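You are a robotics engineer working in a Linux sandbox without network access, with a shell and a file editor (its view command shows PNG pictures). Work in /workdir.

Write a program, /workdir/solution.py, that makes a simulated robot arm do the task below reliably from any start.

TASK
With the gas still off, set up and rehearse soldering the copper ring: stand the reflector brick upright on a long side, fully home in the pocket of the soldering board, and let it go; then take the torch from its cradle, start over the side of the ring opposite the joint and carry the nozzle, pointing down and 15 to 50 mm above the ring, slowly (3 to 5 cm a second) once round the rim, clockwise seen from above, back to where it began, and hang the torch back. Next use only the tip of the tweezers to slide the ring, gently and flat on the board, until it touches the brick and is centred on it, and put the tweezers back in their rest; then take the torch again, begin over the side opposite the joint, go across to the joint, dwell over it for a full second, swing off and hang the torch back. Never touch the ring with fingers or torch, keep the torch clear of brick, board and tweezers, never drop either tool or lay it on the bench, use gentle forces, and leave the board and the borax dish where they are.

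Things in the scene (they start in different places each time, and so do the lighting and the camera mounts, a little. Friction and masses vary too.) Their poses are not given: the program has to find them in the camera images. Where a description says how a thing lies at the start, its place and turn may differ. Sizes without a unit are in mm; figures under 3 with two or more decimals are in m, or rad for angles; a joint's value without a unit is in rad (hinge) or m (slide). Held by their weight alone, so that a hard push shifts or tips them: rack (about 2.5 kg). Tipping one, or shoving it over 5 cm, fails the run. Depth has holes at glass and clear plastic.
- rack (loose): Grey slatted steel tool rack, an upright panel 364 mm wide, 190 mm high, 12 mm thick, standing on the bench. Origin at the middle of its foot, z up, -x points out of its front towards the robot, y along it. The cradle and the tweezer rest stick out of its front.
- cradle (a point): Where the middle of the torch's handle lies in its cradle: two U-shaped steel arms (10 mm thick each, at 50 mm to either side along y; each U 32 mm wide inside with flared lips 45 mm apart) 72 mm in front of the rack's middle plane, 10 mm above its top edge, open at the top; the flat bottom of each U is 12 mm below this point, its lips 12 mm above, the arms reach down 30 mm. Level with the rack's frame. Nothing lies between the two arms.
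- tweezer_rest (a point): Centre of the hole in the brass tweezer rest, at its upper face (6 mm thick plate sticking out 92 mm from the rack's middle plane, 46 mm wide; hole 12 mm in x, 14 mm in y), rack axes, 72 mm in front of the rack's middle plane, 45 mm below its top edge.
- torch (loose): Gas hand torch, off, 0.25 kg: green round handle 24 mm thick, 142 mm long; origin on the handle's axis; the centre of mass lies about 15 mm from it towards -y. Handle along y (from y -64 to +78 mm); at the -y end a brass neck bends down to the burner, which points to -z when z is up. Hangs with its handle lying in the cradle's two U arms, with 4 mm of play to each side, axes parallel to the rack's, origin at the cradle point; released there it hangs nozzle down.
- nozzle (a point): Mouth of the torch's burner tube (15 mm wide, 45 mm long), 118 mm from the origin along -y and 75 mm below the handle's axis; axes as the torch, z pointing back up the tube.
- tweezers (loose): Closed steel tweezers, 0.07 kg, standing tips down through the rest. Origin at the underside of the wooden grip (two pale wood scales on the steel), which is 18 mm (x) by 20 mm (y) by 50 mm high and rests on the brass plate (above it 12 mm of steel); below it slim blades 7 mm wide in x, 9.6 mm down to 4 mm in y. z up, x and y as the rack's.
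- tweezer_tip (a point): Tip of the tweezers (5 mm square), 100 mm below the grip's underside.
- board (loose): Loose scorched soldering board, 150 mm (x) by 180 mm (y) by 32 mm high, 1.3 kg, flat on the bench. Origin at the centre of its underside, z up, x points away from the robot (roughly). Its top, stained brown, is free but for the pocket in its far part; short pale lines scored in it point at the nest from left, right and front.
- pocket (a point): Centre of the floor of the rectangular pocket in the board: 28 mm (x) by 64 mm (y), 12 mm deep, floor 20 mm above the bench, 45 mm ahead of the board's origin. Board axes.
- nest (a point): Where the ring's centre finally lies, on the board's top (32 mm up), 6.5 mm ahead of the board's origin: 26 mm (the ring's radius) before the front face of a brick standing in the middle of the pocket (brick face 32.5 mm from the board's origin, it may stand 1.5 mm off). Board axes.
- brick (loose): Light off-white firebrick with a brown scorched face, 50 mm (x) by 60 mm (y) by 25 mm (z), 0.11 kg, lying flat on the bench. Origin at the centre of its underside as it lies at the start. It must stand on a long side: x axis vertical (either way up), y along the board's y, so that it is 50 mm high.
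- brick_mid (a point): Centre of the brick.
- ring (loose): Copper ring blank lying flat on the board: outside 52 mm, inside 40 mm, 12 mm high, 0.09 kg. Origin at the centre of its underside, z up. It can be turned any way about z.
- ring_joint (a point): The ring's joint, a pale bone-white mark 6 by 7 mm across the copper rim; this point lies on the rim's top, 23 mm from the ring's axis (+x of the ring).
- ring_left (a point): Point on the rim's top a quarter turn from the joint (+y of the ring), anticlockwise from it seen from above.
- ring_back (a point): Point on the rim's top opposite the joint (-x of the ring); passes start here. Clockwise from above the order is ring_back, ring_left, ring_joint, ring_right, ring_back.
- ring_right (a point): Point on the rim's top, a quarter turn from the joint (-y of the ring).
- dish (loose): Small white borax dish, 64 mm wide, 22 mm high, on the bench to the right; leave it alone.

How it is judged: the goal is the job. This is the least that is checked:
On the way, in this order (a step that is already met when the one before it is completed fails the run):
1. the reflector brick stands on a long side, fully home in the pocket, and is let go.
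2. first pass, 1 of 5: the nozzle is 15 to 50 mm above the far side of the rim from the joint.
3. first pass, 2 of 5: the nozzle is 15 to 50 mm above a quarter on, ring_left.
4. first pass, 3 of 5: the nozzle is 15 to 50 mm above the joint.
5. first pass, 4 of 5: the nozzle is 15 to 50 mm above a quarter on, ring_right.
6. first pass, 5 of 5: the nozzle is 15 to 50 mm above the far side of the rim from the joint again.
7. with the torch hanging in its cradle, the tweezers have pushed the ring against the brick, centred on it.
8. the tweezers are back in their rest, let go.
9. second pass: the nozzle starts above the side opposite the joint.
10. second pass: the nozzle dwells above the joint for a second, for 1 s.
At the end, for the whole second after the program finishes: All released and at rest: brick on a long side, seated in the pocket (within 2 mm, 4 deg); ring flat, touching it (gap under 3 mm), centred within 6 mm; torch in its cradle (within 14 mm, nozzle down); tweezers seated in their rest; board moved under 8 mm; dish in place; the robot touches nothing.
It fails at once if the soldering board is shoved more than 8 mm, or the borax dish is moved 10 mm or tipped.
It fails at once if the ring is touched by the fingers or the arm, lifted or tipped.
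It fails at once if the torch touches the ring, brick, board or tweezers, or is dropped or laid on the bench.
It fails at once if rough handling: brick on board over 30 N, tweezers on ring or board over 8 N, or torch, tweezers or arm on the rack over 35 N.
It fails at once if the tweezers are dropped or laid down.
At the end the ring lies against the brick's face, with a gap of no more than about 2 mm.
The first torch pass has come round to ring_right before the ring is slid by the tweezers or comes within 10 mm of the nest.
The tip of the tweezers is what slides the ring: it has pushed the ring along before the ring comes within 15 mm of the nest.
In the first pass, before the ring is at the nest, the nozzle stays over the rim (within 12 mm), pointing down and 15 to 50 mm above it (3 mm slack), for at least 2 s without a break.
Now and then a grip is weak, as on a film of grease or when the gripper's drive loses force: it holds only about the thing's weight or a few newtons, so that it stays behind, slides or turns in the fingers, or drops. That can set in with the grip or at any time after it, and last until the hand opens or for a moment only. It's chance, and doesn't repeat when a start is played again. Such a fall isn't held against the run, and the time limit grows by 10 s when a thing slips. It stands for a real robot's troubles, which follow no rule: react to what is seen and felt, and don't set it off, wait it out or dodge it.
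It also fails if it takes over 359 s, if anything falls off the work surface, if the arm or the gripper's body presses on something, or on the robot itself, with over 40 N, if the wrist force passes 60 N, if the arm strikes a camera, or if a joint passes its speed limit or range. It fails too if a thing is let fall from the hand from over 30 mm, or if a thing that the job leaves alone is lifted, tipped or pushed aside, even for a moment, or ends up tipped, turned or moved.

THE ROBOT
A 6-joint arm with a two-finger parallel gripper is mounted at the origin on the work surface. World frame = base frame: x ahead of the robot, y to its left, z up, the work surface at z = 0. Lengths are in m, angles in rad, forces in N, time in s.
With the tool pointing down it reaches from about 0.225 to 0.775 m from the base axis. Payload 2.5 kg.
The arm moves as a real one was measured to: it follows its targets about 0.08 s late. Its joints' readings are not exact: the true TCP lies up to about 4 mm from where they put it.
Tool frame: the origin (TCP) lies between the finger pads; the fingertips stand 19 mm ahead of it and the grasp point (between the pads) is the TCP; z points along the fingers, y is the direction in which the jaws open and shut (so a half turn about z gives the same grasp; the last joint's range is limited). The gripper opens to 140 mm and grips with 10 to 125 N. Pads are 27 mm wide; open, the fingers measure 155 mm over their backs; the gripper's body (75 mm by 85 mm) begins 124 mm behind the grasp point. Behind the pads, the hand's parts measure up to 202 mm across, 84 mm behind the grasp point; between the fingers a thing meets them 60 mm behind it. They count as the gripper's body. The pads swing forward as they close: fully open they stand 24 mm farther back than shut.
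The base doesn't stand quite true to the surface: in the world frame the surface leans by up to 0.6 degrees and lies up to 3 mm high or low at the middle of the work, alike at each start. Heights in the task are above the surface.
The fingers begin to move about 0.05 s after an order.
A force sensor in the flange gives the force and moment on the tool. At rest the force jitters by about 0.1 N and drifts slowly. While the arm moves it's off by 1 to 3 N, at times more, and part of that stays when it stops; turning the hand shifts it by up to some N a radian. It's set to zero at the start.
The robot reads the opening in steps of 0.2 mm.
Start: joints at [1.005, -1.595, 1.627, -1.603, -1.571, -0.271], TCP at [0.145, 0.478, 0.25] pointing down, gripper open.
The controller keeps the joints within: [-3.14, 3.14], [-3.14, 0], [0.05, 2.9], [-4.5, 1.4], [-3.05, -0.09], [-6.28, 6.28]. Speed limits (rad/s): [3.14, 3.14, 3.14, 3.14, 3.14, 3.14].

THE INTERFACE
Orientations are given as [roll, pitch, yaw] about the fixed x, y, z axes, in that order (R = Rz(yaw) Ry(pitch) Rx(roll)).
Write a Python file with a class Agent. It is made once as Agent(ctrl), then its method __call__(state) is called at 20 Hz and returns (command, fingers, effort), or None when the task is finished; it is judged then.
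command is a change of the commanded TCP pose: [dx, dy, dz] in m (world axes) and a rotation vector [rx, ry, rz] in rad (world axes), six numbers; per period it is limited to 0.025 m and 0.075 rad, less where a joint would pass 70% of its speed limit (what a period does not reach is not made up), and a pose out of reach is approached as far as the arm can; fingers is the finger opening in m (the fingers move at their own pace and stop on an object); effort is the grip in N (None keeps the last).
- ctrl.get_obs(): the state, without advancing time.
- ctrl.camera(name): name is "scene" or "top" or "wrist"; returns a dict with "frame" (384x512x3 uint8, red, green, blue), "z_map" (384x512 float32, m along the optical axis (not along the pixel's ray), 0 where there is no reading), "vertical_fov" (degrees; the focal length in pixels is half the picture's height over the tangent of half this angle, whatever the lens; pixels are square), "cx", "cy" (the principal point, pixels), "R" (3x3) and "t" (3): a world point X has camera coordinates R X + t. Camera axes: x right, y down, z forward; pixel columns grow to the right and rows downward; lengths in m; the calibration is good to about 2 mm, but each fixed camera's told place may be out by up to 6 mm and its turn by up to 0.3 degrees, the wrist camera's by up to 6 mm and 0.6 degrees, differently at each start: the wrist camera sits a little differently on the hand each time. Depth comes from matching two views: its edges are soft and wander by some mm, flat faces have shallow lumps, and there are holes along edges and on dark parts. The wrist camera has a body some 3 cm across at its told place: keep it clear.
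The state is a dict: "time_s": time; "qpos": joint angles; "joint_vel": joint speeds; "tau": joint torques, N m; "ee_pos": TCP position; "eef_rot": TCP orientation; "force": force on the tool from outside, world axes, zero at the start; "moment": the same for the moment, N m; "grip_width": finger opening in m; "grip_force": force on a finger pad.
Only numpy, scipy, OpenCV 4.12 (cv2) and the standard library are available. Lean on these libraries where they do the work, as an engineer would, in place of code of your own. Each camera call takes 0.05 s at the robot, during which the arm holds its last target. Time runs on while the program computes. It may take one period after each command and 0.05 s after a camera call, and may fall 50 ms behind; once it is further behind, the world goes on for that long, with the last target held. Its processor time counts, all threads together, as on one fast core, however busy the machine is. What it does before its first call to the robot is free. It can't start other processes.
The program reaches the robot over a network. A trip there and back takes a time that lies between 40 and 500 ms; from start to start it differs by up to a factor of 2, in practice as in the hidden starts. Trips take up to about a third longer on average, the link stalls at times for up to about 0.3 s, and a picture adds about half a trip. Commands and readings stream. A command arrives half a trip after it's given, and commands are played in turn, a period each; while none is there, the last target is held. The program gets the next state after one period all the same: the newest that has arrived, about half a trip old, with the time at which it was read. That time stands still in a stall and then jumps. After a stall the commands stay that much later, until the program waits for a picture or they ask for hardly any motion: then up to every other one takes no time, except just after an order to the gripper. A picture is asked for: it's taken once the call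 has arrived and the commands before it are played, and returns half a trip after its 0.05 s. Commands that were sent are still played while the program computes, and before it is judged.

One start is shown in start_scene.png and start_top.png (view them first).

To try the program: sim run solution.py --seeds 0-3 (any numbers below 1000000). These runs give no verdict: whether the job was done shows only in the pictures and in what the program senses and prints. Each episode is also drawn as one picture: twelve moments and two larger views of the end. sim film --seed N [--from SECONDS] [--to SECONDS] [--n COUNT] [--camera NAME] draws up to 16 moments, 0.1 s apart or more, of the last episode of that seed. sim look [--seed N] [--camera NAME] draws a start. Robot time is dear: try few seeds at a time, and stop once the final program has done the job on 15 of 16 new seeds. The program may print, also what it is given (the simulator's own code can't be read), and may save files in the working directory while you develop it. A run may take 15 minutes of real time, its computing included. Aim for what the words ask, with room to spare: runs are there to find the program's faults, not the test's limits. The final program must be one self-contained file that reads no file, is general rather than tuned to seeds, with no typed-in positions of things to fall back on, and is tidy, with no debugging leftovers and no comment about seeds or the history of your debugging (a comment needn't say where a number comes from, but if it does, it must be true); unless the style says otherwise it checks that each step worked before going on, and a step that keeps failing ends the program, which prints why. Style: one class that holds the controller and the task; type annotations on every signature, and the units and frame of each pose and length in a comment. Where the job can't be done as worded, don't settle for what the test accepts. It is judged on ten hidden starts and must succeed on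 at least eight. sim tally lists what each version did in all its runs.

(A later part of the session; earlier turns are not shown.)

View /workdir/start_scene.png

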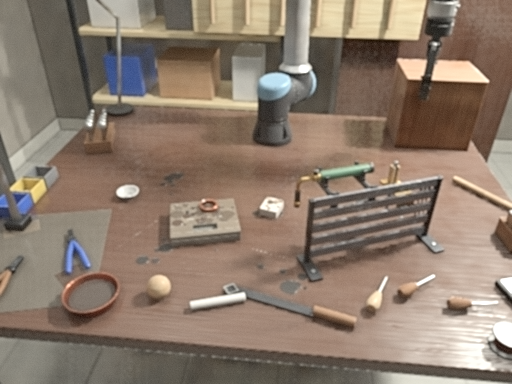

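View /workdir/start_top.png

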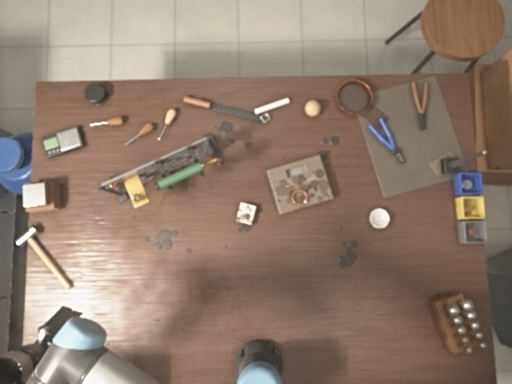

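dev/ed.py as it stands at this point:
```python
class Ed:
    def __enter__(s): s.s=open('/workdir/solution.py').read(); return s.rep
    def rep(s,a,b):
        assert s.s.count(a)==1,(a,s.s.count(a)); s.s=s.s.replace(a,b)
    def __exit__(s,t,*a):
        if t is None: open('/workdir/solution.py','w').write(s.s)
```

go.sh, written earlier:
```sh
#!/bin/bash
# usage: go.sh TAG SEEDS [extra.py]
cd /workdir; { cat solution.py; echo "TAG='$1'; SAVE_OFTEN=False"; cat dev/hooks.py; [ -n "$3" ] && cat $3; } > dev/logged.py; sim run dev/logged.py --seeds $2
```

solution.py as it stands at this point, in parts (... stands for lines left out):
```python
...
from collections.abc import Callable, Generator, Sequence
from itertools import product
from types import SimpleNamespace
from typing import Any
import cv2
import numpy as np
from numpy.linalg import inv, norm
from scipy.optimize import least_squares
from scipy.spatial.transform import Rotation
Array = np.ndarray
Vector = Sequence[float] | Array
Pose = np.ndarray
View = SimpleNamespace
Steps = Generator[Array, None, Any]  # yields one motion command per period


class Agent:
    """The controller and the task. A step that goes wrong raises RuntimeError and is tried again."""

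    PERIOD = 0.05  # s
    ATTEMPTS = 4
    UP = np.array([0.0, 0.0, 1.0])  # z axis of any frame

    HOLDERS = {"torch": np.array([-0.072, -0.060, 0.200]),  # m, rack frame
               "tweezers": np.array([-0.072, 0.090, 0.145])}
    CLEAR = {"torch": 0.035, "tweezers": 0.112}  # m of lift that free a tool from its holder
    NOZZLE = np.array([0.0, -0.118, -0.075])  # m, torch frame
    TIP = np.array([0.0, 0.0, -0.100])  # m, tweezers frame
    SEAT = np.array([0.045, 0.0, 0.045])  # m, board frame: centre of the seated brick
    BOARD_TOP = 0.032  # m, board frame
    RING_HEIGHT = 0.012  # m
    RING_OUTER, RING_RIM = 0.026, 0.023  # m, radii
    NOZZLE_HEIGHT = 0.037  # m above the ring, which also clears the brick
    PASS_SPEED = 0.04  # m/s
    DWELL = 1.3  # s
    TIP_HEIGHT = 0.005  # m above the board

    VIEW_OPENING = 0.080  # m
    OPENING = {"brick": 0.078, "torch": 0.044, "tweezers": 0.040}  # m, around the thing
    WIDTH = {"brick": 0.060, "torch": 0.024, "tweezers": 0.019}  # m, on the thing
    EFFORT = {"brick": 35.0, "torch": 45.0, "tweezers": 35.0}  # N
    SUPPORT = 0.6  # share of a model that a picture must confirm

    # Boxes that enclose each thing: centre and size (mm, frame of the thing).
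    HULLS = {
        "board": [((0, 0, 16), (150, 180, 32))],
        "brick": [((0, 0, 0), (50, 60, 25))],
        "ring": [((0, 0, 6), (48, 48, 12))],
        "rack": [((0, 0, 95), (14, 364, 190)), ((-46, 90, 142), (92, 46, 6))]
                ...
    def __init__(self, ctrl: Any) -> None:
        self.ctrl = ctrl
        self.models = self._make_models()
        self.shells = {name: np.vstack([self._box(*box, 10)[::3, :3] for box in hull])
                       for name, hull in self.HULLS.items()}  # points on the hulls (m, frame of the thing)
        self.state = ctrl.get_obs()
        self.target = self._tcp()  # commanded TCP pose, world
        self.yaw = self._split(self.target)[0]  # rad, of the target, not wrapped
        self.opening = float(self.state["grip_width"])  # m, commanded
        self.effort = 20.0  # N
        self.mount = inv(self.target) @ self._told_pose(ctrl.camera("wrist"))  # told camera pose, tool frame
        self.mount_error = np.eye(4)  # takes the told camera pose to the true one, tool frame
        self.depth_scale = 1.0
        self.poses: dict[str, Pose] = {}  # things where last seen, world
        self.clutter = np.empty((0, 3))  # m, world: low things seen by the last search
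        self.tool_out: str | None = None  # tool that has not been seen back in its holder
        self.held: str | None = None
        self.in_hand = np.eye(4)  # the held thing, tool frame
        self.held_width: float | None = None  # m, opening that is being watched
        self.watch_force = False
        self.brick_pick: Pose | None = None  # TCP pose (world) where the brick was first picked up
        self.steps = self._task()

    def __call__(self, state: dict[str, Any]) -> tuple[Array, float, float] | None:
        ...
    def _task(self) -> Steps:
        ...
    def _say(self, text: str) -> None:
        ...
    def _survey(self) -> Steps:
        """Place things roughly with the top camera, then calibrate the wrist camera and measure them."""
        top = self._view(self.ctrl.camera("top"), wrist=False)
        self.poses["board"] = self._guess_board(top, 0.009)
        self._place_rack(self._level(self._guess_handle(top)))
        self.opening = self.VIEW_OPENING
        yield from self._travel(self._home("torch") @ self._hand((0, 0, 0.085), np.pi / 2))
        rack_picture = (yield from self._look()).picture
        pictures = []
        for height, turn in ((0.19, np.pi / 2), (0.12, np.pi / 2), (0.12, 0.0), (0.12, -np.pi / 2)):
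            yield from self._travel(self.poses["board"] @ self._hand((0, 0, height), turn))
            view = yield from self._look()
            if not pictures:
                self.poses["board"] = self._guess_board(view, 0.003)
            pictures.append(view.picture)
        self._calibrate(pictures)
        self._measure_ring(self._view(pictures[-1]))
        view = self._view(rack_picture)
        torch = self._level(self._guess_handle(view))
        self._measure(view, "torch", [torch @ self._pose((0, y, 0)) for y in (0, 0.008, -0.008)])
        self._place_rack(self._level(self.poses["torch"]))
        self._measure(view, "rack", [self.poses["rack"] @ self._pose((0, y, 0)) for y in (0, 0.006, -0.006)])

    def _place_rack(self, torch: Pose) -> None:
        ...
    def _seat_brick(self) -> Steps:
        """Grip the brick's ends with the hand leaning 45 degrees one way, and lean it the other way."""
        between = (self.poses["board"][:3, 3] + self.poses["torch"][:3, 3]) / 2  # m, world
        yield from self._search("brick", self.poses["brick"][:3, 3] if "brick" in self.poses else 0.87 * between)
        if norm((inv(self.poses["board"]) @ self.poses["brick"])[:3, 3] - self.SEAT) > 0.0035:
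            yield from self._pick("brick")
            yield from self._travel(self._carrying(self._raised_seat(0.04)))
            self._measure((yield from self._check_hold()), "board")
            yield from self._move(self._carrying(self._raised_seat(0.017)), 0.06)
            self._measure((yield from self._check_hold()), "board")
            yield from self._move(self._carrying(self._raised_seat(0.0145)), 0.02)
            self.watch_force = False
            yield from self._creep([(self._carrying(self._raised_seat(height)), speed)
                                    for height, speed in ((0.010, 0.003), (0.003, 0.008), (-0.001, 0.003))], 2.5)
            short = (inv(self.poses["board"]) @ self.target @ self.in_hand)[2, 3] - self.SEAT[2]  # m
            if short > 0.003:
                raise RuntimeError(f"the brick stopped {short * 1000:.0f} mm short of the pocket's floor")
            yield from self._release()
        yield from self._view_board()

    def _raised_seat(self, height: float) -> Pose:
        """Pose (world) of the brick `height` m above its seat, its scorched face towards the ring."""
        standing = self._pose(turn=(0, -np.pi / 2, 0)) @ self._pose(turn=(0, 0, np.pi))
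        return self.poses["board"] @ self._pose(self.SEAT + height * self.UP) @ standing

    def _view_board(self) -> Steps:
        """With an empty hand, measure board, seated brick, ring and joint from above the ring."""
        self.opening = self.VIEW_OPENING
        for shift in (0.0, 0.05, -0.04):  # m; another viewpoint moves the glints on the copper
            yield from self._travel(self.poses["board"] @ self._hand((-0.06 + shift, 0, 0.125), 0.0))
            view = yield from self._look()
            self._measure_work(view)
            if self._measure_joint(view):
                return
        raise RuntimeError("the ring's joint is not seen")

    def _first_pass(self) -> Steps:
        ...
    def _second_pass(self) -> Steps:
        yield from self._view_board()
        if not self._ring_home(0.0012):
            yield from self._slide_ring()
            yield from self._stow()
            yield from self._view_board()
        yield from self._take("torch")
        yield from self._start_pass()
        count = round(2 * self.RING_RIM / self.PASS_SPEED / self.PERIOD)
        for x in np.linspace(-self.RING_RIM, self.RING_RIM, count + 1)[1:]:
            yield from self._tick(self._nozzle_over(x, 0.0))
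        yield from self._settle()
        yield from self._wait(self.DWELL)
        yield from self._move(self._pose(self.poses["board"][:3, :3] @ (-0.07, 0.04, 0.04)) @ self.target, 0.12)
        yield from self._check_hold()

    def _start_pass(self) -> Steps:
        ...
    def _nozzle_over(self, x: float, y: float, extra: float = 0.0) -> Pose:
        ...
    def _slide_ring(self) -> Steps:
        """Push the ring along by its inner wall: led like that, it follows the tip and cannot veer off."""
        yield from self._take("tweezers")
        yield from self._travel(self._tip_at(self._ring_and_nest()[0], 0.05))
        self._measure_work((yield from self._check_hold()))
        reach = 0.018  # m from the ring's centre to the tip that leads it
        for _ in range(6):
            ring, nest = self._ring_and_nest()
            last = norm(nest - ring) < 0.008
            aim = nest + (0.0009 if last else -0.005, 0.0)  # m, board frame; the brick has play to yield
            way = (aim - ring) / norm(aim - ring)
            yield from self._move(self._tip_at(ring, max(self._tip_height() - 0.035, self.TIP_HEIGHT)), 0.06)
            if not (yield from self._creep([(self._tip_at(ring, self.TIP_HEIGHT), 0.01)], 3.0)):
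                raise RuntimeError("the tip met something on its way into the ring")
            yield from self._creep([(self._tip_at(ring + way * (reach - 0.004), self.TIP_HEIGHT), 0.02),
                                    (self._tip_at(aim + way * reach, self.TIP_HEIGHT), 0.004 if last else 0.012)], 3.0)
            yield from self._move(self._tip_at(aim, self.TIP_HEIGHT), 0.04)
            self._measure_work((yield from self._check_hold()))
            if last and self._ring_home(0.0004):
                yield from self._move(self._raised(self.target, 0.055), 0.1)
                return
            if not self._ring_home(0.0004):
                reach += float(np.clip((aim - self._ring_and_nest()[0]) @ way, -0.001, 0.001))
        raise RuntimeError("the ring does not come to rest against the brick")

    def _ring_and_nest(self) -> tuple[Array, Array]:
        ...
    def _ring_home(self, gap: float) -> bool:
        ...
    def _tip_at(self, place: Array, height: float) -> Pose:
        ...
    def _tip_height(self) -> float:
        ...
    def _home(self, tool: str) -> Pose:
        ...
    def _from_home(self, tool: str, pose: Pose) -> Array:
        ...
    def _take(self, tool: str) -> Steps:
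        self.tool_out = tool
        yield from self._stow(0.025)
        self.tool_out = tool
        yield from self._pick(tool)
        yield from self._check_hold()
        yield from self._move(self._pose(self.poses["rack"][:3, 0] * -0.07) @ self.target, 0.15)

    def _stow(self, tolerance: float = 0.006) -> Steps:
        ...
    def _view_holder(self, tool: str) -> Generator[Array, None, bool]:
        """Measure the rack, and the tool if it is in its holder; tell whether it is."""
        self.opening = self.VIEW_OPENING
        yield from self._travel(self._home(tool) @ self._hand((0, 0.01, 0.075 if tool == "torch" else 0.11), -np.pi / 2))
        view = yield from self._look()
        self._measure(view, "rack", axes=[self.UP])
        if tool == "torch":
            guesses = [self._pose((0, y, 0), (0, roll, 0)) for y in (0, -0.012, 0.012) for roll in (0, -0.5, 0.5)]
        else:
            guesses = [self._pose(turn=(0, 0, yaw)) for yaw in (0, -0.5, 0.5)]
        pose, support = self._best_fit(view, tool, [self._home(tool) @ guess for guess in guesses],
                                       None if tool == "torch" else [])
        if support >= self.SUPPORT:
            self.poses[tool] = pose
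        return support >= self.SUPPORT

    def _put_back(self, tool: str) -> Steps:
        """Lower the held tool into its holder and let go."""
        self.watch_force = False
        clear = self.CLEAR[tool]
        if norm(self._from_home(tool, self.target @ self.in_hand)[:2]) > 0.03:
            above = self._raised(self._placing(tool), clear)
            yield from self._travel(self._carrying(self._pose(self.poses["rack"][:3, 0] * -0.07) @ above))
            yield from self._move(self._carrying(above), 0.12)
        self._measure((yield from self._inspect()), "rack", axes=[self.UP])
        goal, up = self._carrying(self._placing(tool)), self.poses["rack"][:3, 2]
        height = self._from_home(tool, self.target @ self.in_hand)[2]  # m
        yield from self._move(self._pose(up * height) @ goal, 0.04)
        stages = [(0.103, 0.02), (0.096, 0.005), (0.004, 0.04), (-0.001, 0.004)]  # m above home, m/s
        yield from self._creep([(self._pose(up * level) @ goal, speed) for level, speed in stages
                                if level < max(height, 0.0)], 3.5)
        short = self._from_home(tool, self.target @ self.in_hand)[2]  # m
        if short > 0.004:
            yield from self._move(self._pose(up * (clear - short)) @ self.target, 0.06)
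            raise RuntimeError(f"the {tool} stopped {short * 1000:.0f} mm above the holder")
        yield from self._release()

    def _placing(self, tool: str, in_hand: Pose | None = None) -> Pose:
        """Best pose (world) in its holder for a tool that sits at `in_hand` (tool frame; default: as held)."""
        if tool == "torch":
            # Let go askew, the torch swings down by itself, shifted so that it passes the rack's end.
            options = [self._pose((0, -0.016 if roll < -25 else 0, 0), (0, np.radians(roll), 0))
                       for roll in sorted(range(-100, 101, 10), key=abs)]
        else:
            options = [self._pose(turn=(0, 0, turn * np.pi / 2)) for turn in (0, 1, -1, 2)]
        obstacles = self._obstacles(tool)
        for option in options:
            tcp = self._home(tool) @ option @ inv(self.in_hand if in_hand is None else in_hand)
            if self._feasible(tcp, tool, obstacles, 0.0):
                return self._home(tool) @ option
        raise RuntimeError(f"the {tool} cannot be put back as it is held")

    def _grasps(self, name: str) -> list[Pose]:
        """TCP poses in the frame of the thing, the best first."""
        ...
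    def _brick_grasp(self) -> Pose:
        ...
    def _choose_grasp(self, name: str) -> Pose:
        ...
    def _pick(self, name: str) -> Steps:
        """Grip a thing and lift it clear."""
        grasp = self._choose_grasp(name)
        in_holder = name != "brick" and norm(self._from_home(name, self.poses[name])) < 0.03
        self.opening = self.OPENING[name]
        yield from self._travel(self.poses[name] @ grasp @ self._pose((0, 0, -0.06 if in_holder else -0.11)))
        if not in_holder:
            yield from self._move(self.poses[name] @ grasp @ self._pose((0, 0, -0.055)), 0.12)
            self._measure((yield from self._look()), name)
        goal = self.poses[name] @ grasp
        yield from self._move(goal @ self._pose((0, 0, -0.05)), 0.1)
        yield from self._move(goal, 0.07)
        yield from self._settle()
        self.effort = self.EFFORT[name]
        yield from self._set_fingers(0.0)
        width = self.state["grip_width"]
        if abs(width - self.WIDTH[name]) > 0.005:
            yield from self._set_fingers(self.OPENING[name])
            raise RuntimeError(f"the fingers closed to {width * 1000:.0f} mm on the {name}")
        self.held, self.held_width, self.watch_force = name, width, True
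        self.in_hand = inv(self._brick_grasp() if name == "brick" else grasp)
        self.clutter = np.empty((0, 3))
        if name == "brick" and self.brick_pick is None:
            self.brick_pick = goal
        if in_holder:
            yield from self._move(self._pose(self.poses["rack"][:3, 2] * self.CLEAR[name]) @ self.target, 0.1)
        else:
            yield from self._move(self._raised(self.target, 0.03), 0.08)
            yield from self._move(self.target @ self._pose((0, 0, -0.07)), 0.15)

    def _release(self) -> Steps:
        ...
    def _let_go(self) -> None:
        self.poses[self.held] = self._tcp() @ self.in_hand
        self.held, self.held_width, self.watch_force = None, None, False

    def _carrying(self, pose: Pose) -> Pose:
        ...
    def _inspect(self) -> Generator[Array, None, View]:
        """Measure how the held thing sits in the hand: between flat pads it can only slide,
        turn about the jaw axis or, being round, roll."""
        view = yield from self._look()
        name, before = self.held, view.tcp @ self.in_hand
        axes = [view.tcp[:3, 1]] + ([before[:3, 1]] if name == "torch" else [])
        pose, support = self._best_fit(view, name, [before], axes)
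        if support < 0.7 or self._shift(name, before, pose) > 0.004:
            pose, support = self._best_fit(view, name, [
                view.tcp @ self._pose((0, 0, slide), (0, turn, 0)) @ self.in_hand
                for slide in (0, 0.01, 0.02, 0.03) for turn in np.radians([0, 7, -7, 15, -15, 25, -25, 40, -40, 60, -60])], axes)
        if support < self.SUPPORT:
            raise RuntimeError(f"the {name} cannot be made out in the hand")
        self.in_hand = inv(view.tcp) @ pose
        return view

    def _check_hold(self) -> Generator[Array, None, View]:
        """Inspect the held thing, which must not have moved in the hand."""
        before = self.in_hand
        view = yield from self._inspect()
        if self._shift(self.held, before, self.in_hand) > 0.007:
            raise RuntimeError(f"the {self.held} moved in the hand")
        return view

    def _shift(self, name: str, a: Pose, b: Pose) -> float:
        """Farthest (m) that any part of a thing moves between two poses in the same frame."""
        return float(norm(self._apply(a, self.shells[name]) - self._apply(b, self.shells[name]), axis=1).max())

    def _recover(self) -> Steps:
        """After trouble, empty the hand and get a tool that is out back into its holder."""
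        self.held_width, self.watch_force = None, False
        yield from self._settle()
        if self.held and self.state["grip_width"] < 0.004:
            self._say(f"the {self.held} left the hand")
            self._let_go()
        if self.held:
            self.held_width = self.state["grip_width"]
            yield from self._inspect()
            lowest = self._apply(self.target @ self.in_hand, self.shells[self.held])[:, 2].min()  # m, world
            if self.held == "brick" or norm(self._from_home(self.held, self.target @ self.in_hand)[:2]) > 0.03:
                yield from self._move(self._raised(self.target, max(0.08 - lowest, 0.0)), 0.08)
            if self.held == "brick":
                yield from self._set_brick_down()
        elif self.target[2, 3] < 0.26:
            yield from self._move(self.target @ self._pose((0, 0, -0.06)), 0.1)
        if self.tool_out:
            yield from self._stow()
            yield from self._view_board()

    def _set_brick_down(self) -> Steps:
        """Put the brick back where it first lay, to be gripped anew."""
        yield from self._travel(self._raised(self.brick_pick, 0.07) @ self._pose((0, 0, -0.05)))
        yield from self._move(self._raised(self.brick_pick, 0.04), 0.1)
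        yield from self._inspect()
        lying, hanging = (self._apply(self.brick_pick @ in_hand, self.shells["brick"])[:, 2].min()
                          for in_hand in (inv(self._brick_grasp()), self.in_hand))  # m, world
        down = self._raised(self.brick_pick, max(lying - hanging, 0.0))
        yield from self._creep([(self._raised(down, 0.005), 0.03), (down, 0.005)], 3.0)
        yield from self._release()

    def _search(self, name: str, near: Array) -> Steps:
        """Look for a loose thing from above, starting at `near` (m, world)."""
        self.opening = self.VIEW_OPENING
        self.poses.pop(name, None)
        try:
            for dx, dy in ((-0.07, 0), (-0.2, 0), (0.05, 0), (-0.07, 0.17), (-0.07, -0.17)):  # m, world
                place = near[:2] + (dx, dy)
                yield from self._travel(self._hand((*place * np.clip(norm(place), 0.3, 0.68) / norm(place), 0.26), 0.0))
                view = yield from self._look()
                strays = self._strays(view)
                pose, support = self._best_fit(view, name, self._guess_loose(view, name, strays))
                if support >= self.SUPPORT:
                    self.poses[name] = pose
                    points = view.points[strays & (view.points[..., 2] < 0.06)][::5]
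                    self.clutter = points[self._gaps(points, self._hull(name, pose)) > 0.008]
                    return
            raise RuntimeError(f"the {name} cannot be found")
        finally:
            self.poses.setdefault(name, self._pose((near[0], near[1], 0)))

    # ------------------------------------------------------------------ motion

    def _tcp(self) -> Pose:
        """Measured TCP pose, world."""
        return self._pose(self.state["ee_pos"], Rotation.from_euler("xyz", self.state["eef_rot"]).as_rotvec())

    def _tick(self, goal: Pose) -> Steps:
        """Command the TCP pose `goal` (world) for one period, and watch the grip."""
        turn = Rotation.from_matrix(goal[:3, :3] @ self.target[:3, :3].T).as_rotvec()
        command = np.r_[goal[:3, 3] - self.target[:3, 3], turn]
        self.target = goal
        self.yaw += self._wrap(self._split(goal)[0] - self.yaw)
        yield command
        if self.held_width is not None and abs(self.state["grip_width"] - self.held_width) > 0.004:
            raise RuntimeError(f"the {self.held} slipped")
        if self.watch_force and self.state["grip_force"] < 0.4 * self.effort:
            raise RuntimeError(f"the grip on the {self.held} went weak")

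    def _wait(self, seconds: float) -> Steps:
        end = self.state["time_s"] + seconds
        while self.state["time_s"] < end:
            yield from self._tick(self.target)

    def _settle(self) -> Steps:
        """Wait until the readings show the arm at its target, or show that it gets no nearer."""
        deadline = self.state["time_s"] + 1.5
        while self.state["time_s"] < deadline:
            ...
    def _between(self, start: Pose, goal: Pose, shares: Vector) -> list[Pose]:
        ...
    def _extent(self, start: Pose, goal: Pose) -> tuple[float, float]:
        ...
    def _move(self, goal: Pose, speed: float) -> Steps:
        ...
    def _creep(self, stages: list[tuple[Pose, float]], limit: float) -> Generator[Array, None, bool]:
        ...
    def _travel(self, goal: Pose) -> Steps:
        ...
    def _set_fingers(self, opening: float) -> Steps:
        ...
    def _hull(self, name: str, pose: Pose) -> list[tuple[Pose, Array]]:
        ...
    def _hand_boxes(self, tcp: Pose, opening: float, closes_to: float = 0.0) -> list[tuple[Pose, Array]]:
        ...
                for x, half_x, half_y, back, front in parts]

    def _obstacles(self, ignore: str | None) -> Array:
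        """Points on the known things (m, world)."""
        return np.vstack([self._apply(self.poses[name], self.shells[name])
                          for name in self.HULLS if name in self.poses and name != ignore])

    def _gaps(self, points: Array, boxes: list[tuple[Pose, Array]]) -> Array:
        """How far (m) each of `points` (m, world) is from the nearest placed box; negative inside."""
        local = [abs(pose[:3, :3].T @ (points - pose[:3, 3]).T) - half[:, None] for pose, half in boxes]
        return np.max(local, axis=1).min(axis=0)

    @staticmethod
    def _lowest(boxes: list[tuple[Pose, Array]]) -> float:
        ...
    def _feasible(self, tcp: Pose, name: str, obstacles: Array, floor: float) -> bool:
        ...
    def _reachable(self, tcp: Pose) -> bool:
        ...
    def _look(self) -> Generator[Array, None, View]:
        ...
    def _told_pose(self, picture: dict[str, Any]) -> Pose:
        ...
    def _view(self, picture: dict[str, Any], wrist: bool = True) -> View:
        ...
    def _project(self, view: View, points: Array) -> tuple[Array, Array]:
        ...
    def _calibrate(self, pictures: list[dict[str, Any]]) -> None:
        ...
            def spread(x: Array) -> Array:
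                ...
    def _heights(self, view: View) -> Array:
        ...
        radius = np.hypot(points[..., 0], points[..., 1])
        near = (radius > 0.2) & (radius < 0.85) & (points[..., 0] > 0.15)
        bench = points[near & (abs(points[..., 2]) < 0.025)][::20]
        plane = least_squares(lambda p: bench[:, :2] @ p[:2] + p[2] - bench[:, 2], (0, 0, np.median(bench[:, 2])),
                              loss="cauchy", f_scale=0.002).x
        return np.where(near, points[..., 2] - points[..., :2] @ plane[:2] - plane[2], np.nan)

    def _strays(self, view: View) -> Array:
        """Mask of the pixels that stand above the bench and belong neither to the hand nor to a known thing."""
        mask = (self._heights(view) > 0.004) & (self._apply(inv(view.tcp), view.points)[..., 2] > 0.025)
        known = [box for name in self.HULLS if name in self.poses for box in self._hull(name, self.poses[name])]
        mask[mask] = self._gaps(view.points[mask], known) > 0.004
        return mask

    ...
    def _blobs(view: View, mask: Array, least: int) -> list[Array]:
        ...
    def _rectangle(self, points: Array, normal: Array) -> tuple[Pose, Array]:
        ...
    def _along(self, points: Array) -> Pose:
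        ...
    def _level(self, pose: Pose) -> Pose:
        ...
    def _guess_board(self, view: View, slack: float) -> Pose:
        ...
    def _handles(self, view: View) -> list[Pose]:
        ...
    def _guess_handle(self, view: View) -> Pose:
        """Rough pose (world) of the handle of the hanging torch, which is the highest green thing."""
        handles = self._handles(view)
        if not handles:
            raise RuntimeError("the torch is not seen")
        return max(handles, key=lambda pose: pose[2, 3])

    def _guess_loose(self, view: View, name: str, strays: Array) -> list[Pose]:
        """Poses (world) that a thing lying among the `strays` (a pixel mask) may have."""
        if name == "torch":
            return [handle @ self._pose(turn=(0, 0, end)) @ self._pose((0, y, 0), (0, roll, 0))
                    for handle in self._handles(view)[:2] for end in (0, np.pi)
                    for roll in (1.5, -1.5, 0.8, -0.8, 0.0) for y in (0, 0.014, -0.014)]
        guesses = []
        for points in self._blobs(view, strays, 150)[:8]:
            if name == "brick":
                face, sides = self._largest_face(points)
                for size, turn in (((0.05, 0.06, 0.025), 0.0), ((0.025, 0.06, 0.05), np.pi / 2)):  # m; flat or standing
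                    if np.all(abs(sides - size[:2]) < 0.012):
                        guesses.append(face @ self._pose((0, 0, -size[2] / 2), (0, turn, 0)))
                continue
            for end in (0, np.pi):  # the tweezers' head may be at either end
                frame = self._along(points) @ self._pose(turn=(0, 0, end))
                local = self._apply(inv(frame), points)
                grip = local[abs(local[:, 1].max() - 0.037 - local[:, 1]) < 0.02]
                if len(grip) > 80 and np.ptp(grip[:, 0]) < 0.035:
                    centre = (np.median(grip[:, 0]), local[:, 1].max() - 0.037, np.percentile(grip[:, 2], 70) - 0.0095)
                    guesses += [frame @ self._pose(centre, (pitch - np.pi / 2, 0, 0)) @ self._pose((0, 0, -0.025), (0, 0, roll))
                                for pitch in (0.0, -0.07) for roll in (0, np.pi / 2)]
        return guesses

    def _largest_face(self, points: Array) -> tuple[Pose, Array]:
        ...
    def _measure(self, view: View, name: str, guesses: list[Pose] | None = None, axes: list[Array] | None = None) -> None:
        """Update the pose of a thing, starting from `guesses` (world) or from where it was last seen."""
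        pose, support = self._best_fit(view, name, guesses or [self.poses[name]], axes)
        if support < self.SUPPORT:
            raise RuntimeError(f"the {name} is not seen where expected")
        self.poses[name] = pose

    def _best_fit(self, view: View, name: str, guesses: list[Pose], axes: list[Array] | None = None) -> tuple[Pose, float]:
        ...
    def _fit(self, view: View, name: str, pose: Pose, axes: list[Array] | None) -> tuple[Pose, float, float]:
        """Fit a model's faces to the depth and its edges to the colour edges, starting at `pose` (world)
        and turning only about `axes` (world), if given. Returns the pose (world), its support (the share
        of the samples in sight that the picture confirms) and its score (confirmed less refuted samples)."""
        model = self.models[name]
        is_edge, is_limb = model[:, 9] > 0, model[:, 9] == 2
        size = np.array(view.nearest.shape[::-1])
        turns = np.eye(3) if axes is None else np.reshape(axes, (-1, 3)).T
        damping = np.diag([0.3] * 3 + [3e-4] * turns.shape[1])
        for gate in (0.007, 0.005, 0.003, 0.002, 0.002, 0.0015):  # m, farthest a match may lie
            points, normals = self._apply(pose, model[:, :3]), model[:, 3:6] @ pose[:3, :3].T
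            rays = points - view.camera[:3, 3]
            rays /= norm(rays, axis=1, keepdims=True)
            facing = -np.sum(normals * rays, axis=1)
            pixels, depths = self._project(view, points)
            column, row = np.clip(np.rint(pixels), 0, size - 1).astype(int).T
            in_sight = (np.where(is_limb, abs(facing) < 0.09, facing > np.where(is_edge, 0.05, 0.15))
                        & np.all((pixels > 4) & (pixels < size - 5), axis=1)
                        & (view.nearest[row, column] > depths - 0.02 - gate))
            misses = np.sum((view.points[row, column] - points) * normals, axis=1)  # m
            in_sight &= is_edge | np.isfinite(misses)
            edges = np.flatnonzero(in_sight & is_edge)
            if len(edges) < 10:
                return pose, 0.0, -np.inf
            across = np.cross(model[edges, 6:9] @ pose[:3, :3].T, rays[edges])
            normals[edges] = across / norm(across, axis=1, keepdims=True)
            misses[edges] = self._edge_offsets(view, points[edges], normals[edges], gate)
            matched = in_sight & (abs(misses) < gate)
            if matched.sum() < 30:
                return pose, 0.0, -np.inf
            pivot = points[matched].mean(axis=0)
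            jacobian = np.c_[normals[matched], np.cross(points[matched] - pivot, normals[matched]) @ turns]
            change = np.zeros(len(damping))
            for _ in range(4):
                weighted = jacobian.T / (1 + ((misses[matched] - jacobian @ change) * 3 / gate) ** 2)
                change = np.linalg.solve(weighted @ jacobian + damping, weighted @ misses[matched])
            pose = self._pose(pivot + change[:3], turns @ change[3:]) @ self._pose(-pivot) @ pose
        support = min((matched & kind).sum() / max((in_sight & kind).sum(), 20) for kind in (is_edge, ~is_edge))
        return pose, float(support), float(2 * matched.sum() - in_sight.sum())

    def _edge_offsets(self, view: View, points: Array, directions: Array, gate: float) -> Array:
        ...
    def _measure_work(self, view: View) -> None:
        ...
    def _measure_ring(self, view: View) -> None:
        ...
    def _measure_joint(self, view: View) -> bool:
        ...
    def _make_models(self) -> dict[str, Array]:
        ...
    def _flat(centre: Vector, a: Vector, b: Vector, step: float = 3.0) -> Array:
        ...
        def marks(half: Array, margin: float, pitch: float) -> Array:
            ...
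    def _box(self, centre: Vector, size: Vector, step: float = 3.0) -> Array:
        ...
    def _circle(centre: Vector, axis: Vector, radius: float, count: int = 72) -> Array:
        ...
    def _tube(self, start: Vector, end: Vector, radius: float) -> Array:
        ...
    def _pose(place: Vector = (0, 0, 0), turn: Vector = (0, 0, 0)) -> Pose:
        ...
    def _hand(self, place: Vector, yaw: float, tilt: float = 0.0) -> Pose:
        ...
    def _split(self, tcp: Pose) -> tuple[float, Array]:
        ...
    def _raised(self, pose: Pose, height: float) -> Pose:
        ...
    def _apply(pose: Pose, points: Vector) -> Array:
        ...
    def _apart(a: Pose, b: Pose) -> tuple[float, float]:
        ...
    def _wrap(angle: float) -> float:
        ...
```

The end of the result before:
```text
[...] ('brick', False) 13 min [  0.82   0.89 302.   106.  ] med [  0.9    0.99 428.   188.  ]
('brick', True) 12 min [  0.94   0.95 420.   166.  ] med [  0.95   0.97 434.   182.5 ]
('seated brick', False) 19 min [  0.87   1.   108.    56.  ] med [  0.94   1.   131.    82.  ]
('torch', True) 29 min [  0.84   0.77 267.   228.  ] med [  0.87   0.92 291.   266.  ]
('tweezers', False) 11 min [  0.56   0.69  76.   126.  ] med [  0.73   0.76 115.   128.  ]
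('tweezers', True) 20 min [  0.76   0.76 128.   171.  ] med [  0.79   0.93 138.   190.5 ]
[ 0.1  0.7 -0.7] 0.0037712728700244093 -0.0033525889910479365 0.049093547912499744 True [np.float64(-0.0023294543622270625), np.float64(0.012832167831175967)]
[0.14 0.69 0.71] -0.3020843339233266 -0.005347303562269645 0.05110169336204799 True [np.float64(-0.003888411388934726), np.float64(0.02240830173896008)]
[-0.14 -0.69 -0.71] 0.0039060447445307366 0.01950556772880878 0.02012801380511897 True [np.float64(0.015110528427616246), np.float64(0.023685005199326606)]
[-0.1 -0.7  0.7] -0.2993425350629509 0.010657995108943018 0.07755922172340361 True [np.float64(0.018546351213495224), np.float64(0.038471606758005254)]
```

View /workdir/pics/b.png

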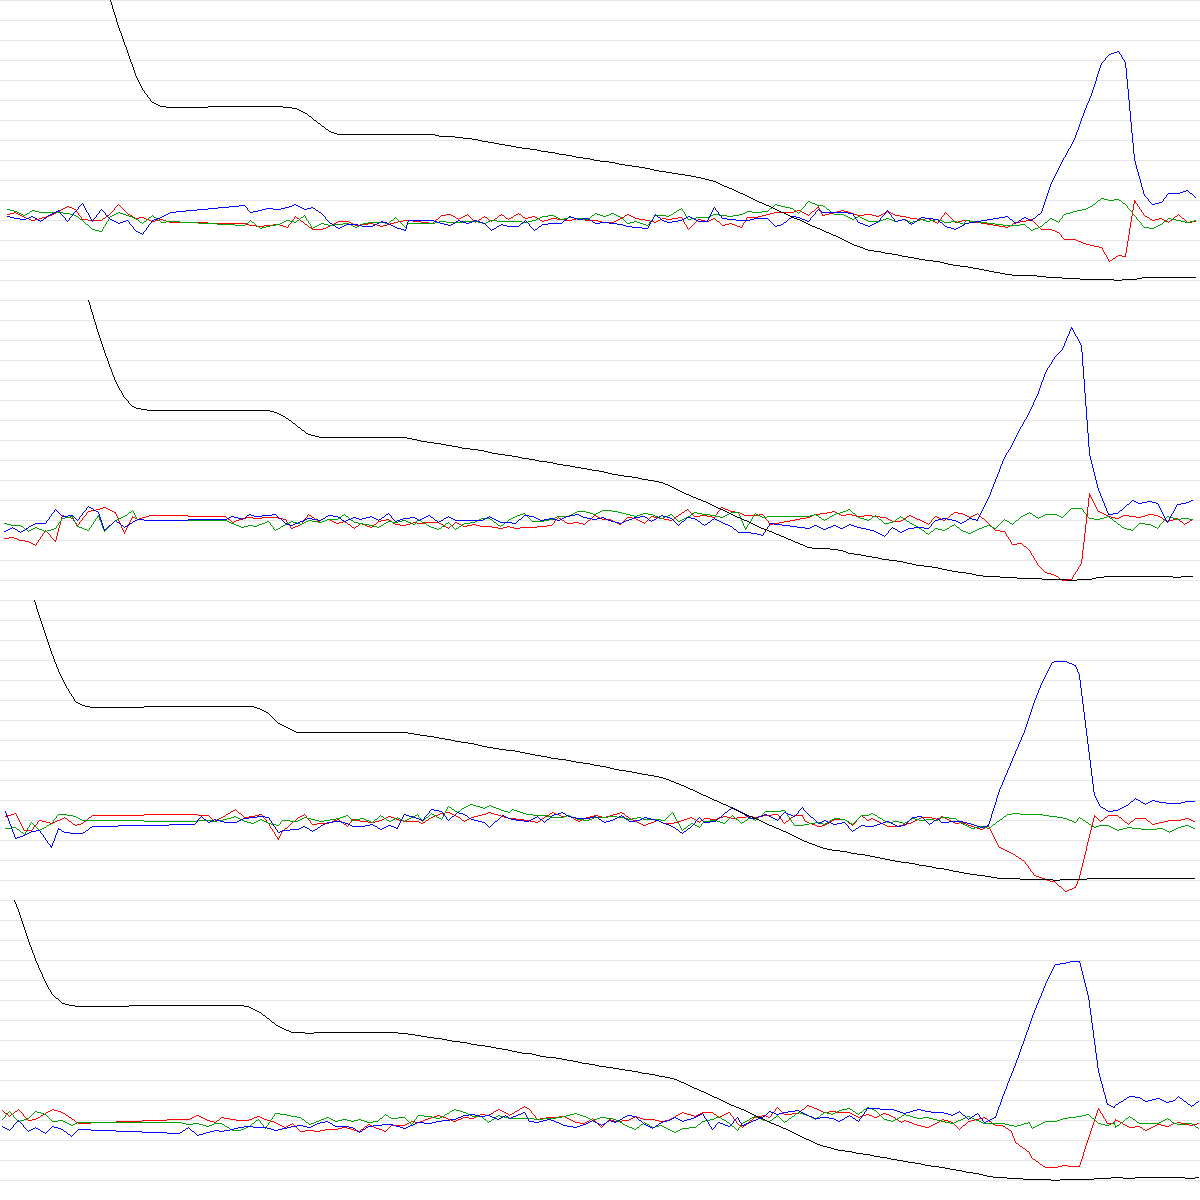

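```bash
cd /workdir/dev; python3 - <<'EOF'
from ed import Ed
with Ed() as rep:
    rep('ATTEMPTS = 4','ATTEMPTS = 5')
    rep('''    SUPPORT = 0.6  # share of a model that a picture must confirm
''','''    SLIP = 0.007  # m that a part of a held thing may move in the hand
    TRACKED, FOUND = 0.5, 0.6  # share of a model that a picture must confirm: where expected, anywhere
''')
    rep('''        self.clutter = np.empty((0, 3))  # m, world: low things seen by the last search
''','''        self.fixtures = np.empty((0, 3))  # m, world: what else lay on the bench at the start
        self.clutter = np.empty((0, 3))  # m, world: low things seen by the last search
''')
    rep('''        self.held_width: float | None = None''','''        self.as_gripped = np.eye(4)  # the same when the fingers closed
        self.held_width: float | None = None''')
    rep('''        self.opening = self.VIEW_OPENING
        yield from self._travel(self._home("torch") @ self._hand((0, 0, 0.085)''','''        points = np.vstack(self._blobs(top, self._heights(top) > 0.01, 20))
        self.fixtures = points[self._gaps(points, self._known_boxes()) > 0.03]
        self.opening = self.VIEW_OPENING
        yield from self._travel(self._home("torch") @ self._hand((0, 0, 0.085)''')
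    rep('''        between = (self.poses["board"][:3, 3] + self.poses["torch"][:3, 3]) / 2  # m, world
        yield from self._search("brick", self.poses["brick"][:3, 3] if "brick" in self.poses else 0.87 * between)
        if norm((inv(self.poses["board"]) @ self.poses["brick"])[:3, 3] - self.SEAT) > 0.0035:
            yield from self._pick("brick")
            yield''','''        if not self.held:
            between = (self.poses["board"][:3, 3] + self.poses["torch"][:3, 3]) / 2  # m, world
            yield from self._search("brick", self.poses["brick"][:3, 3] if "brick" in self.poses else 0.87 * between)
            self.fixtures = self.fixtures[self._gaps(self.fixtures, self._hull("brick", self.poses["brick"])) > 0.025]
            if norm((inv(self.poses["board"]) @ self.poses["brick"])[:3, 3] - self.SEAT) > 0.004:
                yield from self._pick("brick")
        if self.held:
            yield''')
    rep('''        yield from self._view_board()
        if not self._ring_home(0.0012):
            yield from self._slide_ring()
            yield from self._stow()
            yield from self._view_board()
        yield from self._take("torch")
''','''        if not self.held:
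            yield from self._view_board()
        if self.held != "torch" and not self._ring_home(0.0015):
            yield from self._slide_ring()
            yield from self._stow()
            yield from self._view_board()
        yield from self._take("torch")
''')
    rep('0.0009 if last','0.0006 if last')
    rep('''            if last and self._ring_home(0.0004):
                yield from self._move(self._raised(self.target, 0.055), 0.1)
                return
            if not self._ring_home(0.0004):
                reach += float(np.clip((aim - self._ring_and_nest()[0]) @ way, -0.001, 0.001))
''','''            if self._ring_home(0.0007):
                yield from self._move(self._raised(self.target, 0.055), 0.1)
                return
            reach += float(np.clip((aim - self._ring_and_nest()[0]) @ way, -0.001, 0.001))
''')
    rep('''        self.tool_out = tool
        yield from self._stow(0.025)
''','''        """Take a tool from its holder, unless it is in the hand already."""
        if self.held:
            return
        self.tool_out = tool
        yield from self._stow(0.025)
''')
    rep('''        if tool == "torch":
            guesses = [self._pose((0, y, 0), (0, roll, 0)) for y in (0, -0.012, 0.012) for roll in (0, -0.5, 0.5)]
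        else:
            guesses = [self._pose(turn=(0, 0, yaw)) for yaw in (0, -0.5, 0.5)]
        pose, support = self._best_fit(view, tool, [self._home(tool) @ guess for guess in guesses],
                                       None if tool == "torch" else [])
        if support >= self.SUPPORT:
            self.poses[tool] = pose
        return support >= self.SUPPORT
''','''        if tool == "torch":
            pose, support = self._best_fit(view, tool, [self._home(tool) @ self._pose((0, y, 0), (0, roll, 0))
                                                        for y in (0, -0.012, 0.012) for roll in (0, -0.5, 0.5)])
            if support < self.FOUND:
                return False
        else:  # pale wood hardly shows against brass, but the head stands out in the depth
            points = self._apply(inv(self._home(tool)), view.points).reshape(-1, 3)  # m, from the rest
            head = points[np.all(abs(points - (0, 0, 0.065)) < (0.02, 0.02, 0.022), axis=1)]
            if len(head) < 100:
                return False
            top = np.percentile(head[:, 2], 95)
            centre = np.median(head[head[:, 2] > top - 0.005, :2], axis=0)
            pose = self._home(tool) @ self._pose((*centre, max(top - 0.062, 0.0)))
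        self.poses[tool] = pose
        return True
''')
    rep('''        self.in_hand = inv(self._brick_grasp() if name == "brick" else grasp)
''','''        self.in_hand = self.as_gripped = inv(self._brick_grasp() if name == "brick" else grasp)
''')
    rep('''        if support < 0.7 or self._shift''','''        if support < 0.65 or self._shift''')
    rep('''        if support < self.SUPPORT:
            raise RuntimeError(f"the {name} cannot be made''','''        if support < self.TRACKED:
            raise RuntimeError(f"the {name} cannot be made''')
    rep('before, self.in_hand) > 0.007:','before, self.in_hand) > self.SLIP:')
    a=rep.__self__.s; i=a.index('    def _recover('); j=a.index('    # ------------------------------------------------------------------ motion')
    rep(a[i:j],'''    def _recover(self) -> Steps:
        """After trouble, go on if the grip is firm and true. Otherwise empty the hand,
        and get a tool that is out back into its holder."""
        self.held_width, self.watch_force = None, False
        yield from self._settle()
        if self.held and self.state["grip_width"] < 0.004:
            self._say(f"the {self.held} left the hand")
            self._let_go()
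        if self.held:
            self.held_width = self.state["grip_width"]
            yield from self._inspect()
            firm = (self.state["grip_force"] > 0.7 * self.effort
                    and self._shift(self.held, self.as_gripped, self.in_hand) < self.SLIP)
            if firm and (self.held == "brick" or self.tool_in_use):
                self.watch_force = True
                yield from self._lift_clear()
                return
        elif self.target[2, 3] < 0.26:
            yield from self._move(self.target @ self._pose((0, 0, -0.06)), 0.1)
        if self.held == "brick":
            yield from self._set_brick_down()
        elif self.tool_out:
            if self.held and not self._over_holder():
                yield from self._lift_clear()
            yield from self._stow()
            yield from self._view_board()

    def _over_holder(self) -> bool:
        """Whether the held thing is a tool in or above its holder."""
        return self.held in self.HOLDERS and norm(self._from_home(self.held, self.target @ self.in_hand)[:2]) < 0.03

    def _lift_clear(self) -> Steps:
        """Raise the held thing straight out of its holder, or above what is on the board."""
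        pose = self.target @ self.in_hand  # world
        if self._over_holder():
            lift = self.poses["rack"][:3, 2] * max(self.CLEAR[self.held] - self._from_home(self.held, pose)[2], 0.0)
        else:
            lift = self.UP * max(0.08 - self._lowest(self._hull(self.held, pose)), 0.0)
        yield from self._move(self._pose(lift) @ self.target, 0.1)

    def _set_brick_down(self) -> Steps:
        """Put the brick back where it was picked up, to be gripped anew."""
        if norm((self.target - self.brick_pick)[:2, 3]) > 0.02:
            yield from self._lift_clear()
            yield from self._travel(self._raised(self.brick_pick, 0.06) @ self._pose((0, 0, -0.04)))
            yield from self._move(self._raised(self.brick_pick, 0.04), 0.1)
            yield from self._inspect()
        lying, hanging = (self._lowest(self._hull("brick", self.brick_pick @ in_hand))
                          for in_hand in (self.as_gripped, self.in_hand))  # m, world
        down = self._raised(self.brick_pick, max(lying - hanging, 0.0) + 0.001)
        yield from self._creep([(down, 0.015)], 3.0)
        yield from self._release()

    def _search(self, name: str, near: Array) -> Steps:
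        """Look for a loose thing from above, starting at `near` (m, world)."""
        self.opening = self.VIEW_OPENING
        self.poses.pop(name, None)
        try:
            for dx, dy in ((-0.07, 0), (-0.2, 0), (0.05, 0), (-0.07, 0.17), (-0.07, -0.17)):  # m, world
                place = near[:2] + (dx, dy)
                yield from self._travel(self._hand((*place * np.clip(norm(place), 0.3, 0.68) / norm(place), 0.26), 0.0))
                view = yield from self._look()
                strays = self._strays(view)
                pose, support = self._best_fit(view, name, self._guess_loose(view, name, strays))
                if support >= self.FOUND:
                    self.poses[name] = pose
                    points = np.vstack(strays + [self.fixtures])[::3]
                    self.clutter = points[(points[:, 2] < 0.06) & (self._gaps(points, self._hull(name, pose)) > 0.008)]
                    return
            raise RuntimeError(f"the {name} cannot be found")
        finally:
            self.poses.setdefault(name, self._pose((near[0], near[1], 0)))

''')
    rep('np.vstack(strays + [self.fixtures])[::3]','np.vstack(strays + [self.clutter])[::3]')
    rep('''        if norm(self._from_home(tool, self.target @ self.in_hand)[:2]) > 0.03:
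            above''','''        if not self._over_holder():
            above''')
    rep('''        if in_holder:
            yield from self._move(self._pose(self.poses["rack"][:3, 2] * self.CLEAR[name]) @ self.target, 0.1)
''','''        if in_holder:
            yield from self._lift_clear()
''')
    rep('''            yield from self._move(self._pose(up * (clear - short)) @ self.target, 0.06)
''','''            yield from self._lift_clear()
''')
    rep('''        clear = self.CLEAR[tool]
''','')
    rep('self._raised(self._placing(tool), clear)','self._raised(self._placing(tool), self.CLEAR[tool])')
    rep('''        self.watch_force = False
        if not self._over_holder():''','''        self.tool_in_use = self.watch_force = False
        if not self._over_holder():''')
    rep('''        self.tool_out = tool
        yield from self._pick(tool)
''','''        self.tool_out, self.tool_in_use = tool, True
        yield from self._pick(tool)
''')
    rep('''        self.held, self.held_width, self.watch_force = None, None, False
''','''        self.held = self.held_width = None
        self.tool_in_use = self.watch_force = False
''')
    rep('''        self.held: str | None = None
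''','''        self.tool_in_use = False  # as against on its way back
        self.held: str | None = None
''')
    rep('''    def _gaps(self,''','''    def _known_boxes(self) -> list[tuple[Pose, Array]]:
        return [box for name in self.HULLS if name in self.poses for box in self._hull(name, self.poses[name])]

    def _gaps(self,''')
    rep('''    def _strays(self, view: View) -> Array:
        """Mask of the pixels that stand above the bench and belong neither to the hand nor to a known thing."""''','''    def _strays(self, view: View) -> list[Array]:
        """Points (m, world) of each lump on the bench that is neither the hand nor a known thing."""''')
    rep('''        known = [box for name in self.HULLS if name in self.poses for box in self._hull(name, self.poses[name])]
        mask[mask] = self._gaps(view.points[mask], known) > 0.004
        return mask
''','''        mask[mask] = self._gaps(view.points[mask], self._known_boxes()) > 0.004
        return self._blobs(view, mask, 100)
''')
    rep('''strays: Array) -> list[Pose]:
        """Poses (world) that a thing lying among the `strays` (a pixel mask) may have."""''','''strays: list[Array]) -> list[Pose]:
        """Poses (world) that a thing may have if it is one of the `strays` (points, m, world)."""''')
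    rep('for points in self._blobs(view, strays, 150)[:8]:','for points in strays[:12]:')
    rep('''                    guesses += [frame @ self._pose(centre, (pitch - np.pi / 2, 0, 0)) @ self._pose((0, 0, -0.025), (0, 0, roll))
                                for pitch in (0.0, -0.07) for roll in (0, np.pi / 2)]
''','''                    if np.all(norm(self.fixtures - self._apply(frame, centre), axis=1) > 0.015):  # not some other tool
                        guesses += [frame @ self._pose(centre, (pitch - np.pi / 2, 0, 0)) @ self._pose((0, 0, -0.025), (0, 0, roll))
                                    for pitch in (0.0, -0.07) for roll in (0, np.pi / 2)]
''')
    rep('''        if support < self.SUPPORT:
            raise RuntimeError(f"the {name} is not seen''','''        if support < self.TRACKED:
            raise RuntimeError(f"the {name} is not seen''')
    rep('''        support = min((matched & kind).sum() / max((in_sight & kind).sum(), 20) for kind in (is_edge, ~is_edge))
        return pose, float(support), float''','''        faces, outline = ((matched & kind).sum() / max((in_sight & kind).sum(), 20) for kind in (~is_edge, is_edge))
        return pose, float(min(faces, 1.3 * outline)), float''')
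EOF
cat > inject.py <<'EOF'

# ---- dev only: open the fingers behind the agent's back to rehearse drops
_Logged=Agent
class Agent(_Logged):
    def __init__(s,ctrl):
        super().__init__(ctrl); s.since=None; s.count={}; s.until=-1; s.mask=None; s.prev=None; s.fired=set()
    def __call__(s,st):
        t=st['time_s']
        if s.mask and t<s.mask[0]: st=dict(st,grip_width=s.mask[1],grip_force=s.mask[2])
        r=super().__call__(st)
        if s.held!=s.prev:
            s.prev=s.held; s.since=t
            if s.held: s.count[s.held]=s.count.get(s.held,0)+1
        for k,(name,nth,delay,ticks) in enumerate(DROPS.get(s.key,[])):
            if k not in s.fired and s.held==name and s.count[name]==nth and t-s.since>delay:
                s.fired.add(k); s.until=ticks; s.mask=(t+.3+ticks*.05,st['grip_width'],st['grip_force']); print('   INJECT',name,round(t,1),st['ee_pos'].round(3)); s.notes.append((t,'INJECT'))
        if r is not None and s.until>0:
            s.until-=1; r=(r[0],s.mask[1]+.005,r[2])
        return r
EOF
cat > d1.py <<'EOF'
DROPS={'6174':[('torch',1,3.6,7)],'16060':[('tweezers',1,4.6,7)]}
EOF
cat inject.py d1.py > x.py; cd ..; time dev/go.sh c 0-1 dev/x.py
```

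```text
seed 0: ran (182.65 s, 1.75 s of it while the program computed)
  peaks (forces smoothed over 0.04 s; joint_speed as a share of its limit): {'wrist_N': 9.0, 'joint_speed': 0.46}
  printed:
    key 6174
    [ 14.8 s] survey the bench: done
    [ 40.6 s] seat the brick: done
    [ 48.3 s] first pass: the grip on the torch went weak
    [ 65.0 s] first pass: the grip on the torch went weak
    [ 94.4 s] first pass: done
    [104.5 s] hang the torch: done
    [132.0 s] slide the ring: done
    [147.0 s] put the tweezers back: done
    [170.9 s] second pass: done
    [181.1 s] hang the torch again: done
    [181.1 s] finished
seed 1: ran (168.17 s, 3.92 s of it while the program computed)
  peaks (forces smoothed over 0.04 s; joint_speed as a share of its limit): {'wrist_N': 8.45, 'joint_speed': 0.44}
  printed:
    key 16060
    [ 15.9 s] survey the bench: done
    [ 42.1 s] seat the brick: done
    [ 62.9 s] first pass: done
    [ 74.0 s] hang the torch: done
       INJECT tweezers 84.4 [0.462 0.295 0.281]
    [ 85.1 s] slide the ring: the tweezers slipped
    [ 85.7 s] the tweezers left the hand
    [ 89.5 s] picking up the tweezers: not properly in the holder
    [154.4 s] slide the ring: done
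    [160.5 s] put the tweezers back: the tweezers cannot be made out in the hand
    [161.4 s] put the tweezers back: the tweezers cannot be made out in the hand
    [163.1 s] put the tweezers back: the tweezers cannot be made out in the hand
    [164.7 s] put the tweezers back: the tweezers cannot be made out in the hand
    [166.5 s] put the tweezers back: the tweezers cannot be made out in the hand
    [166.5 s] giving up: 'put the tweezers back' failed 5 times
seed 0 drawn, picture: /workdir/pics/film_20_0.png
seed 1 drawn, picture: /workdir/pics/film_20_1.png
2 run

real	4m28.254s
user	0m0.044s
sys	0m0.015s
```

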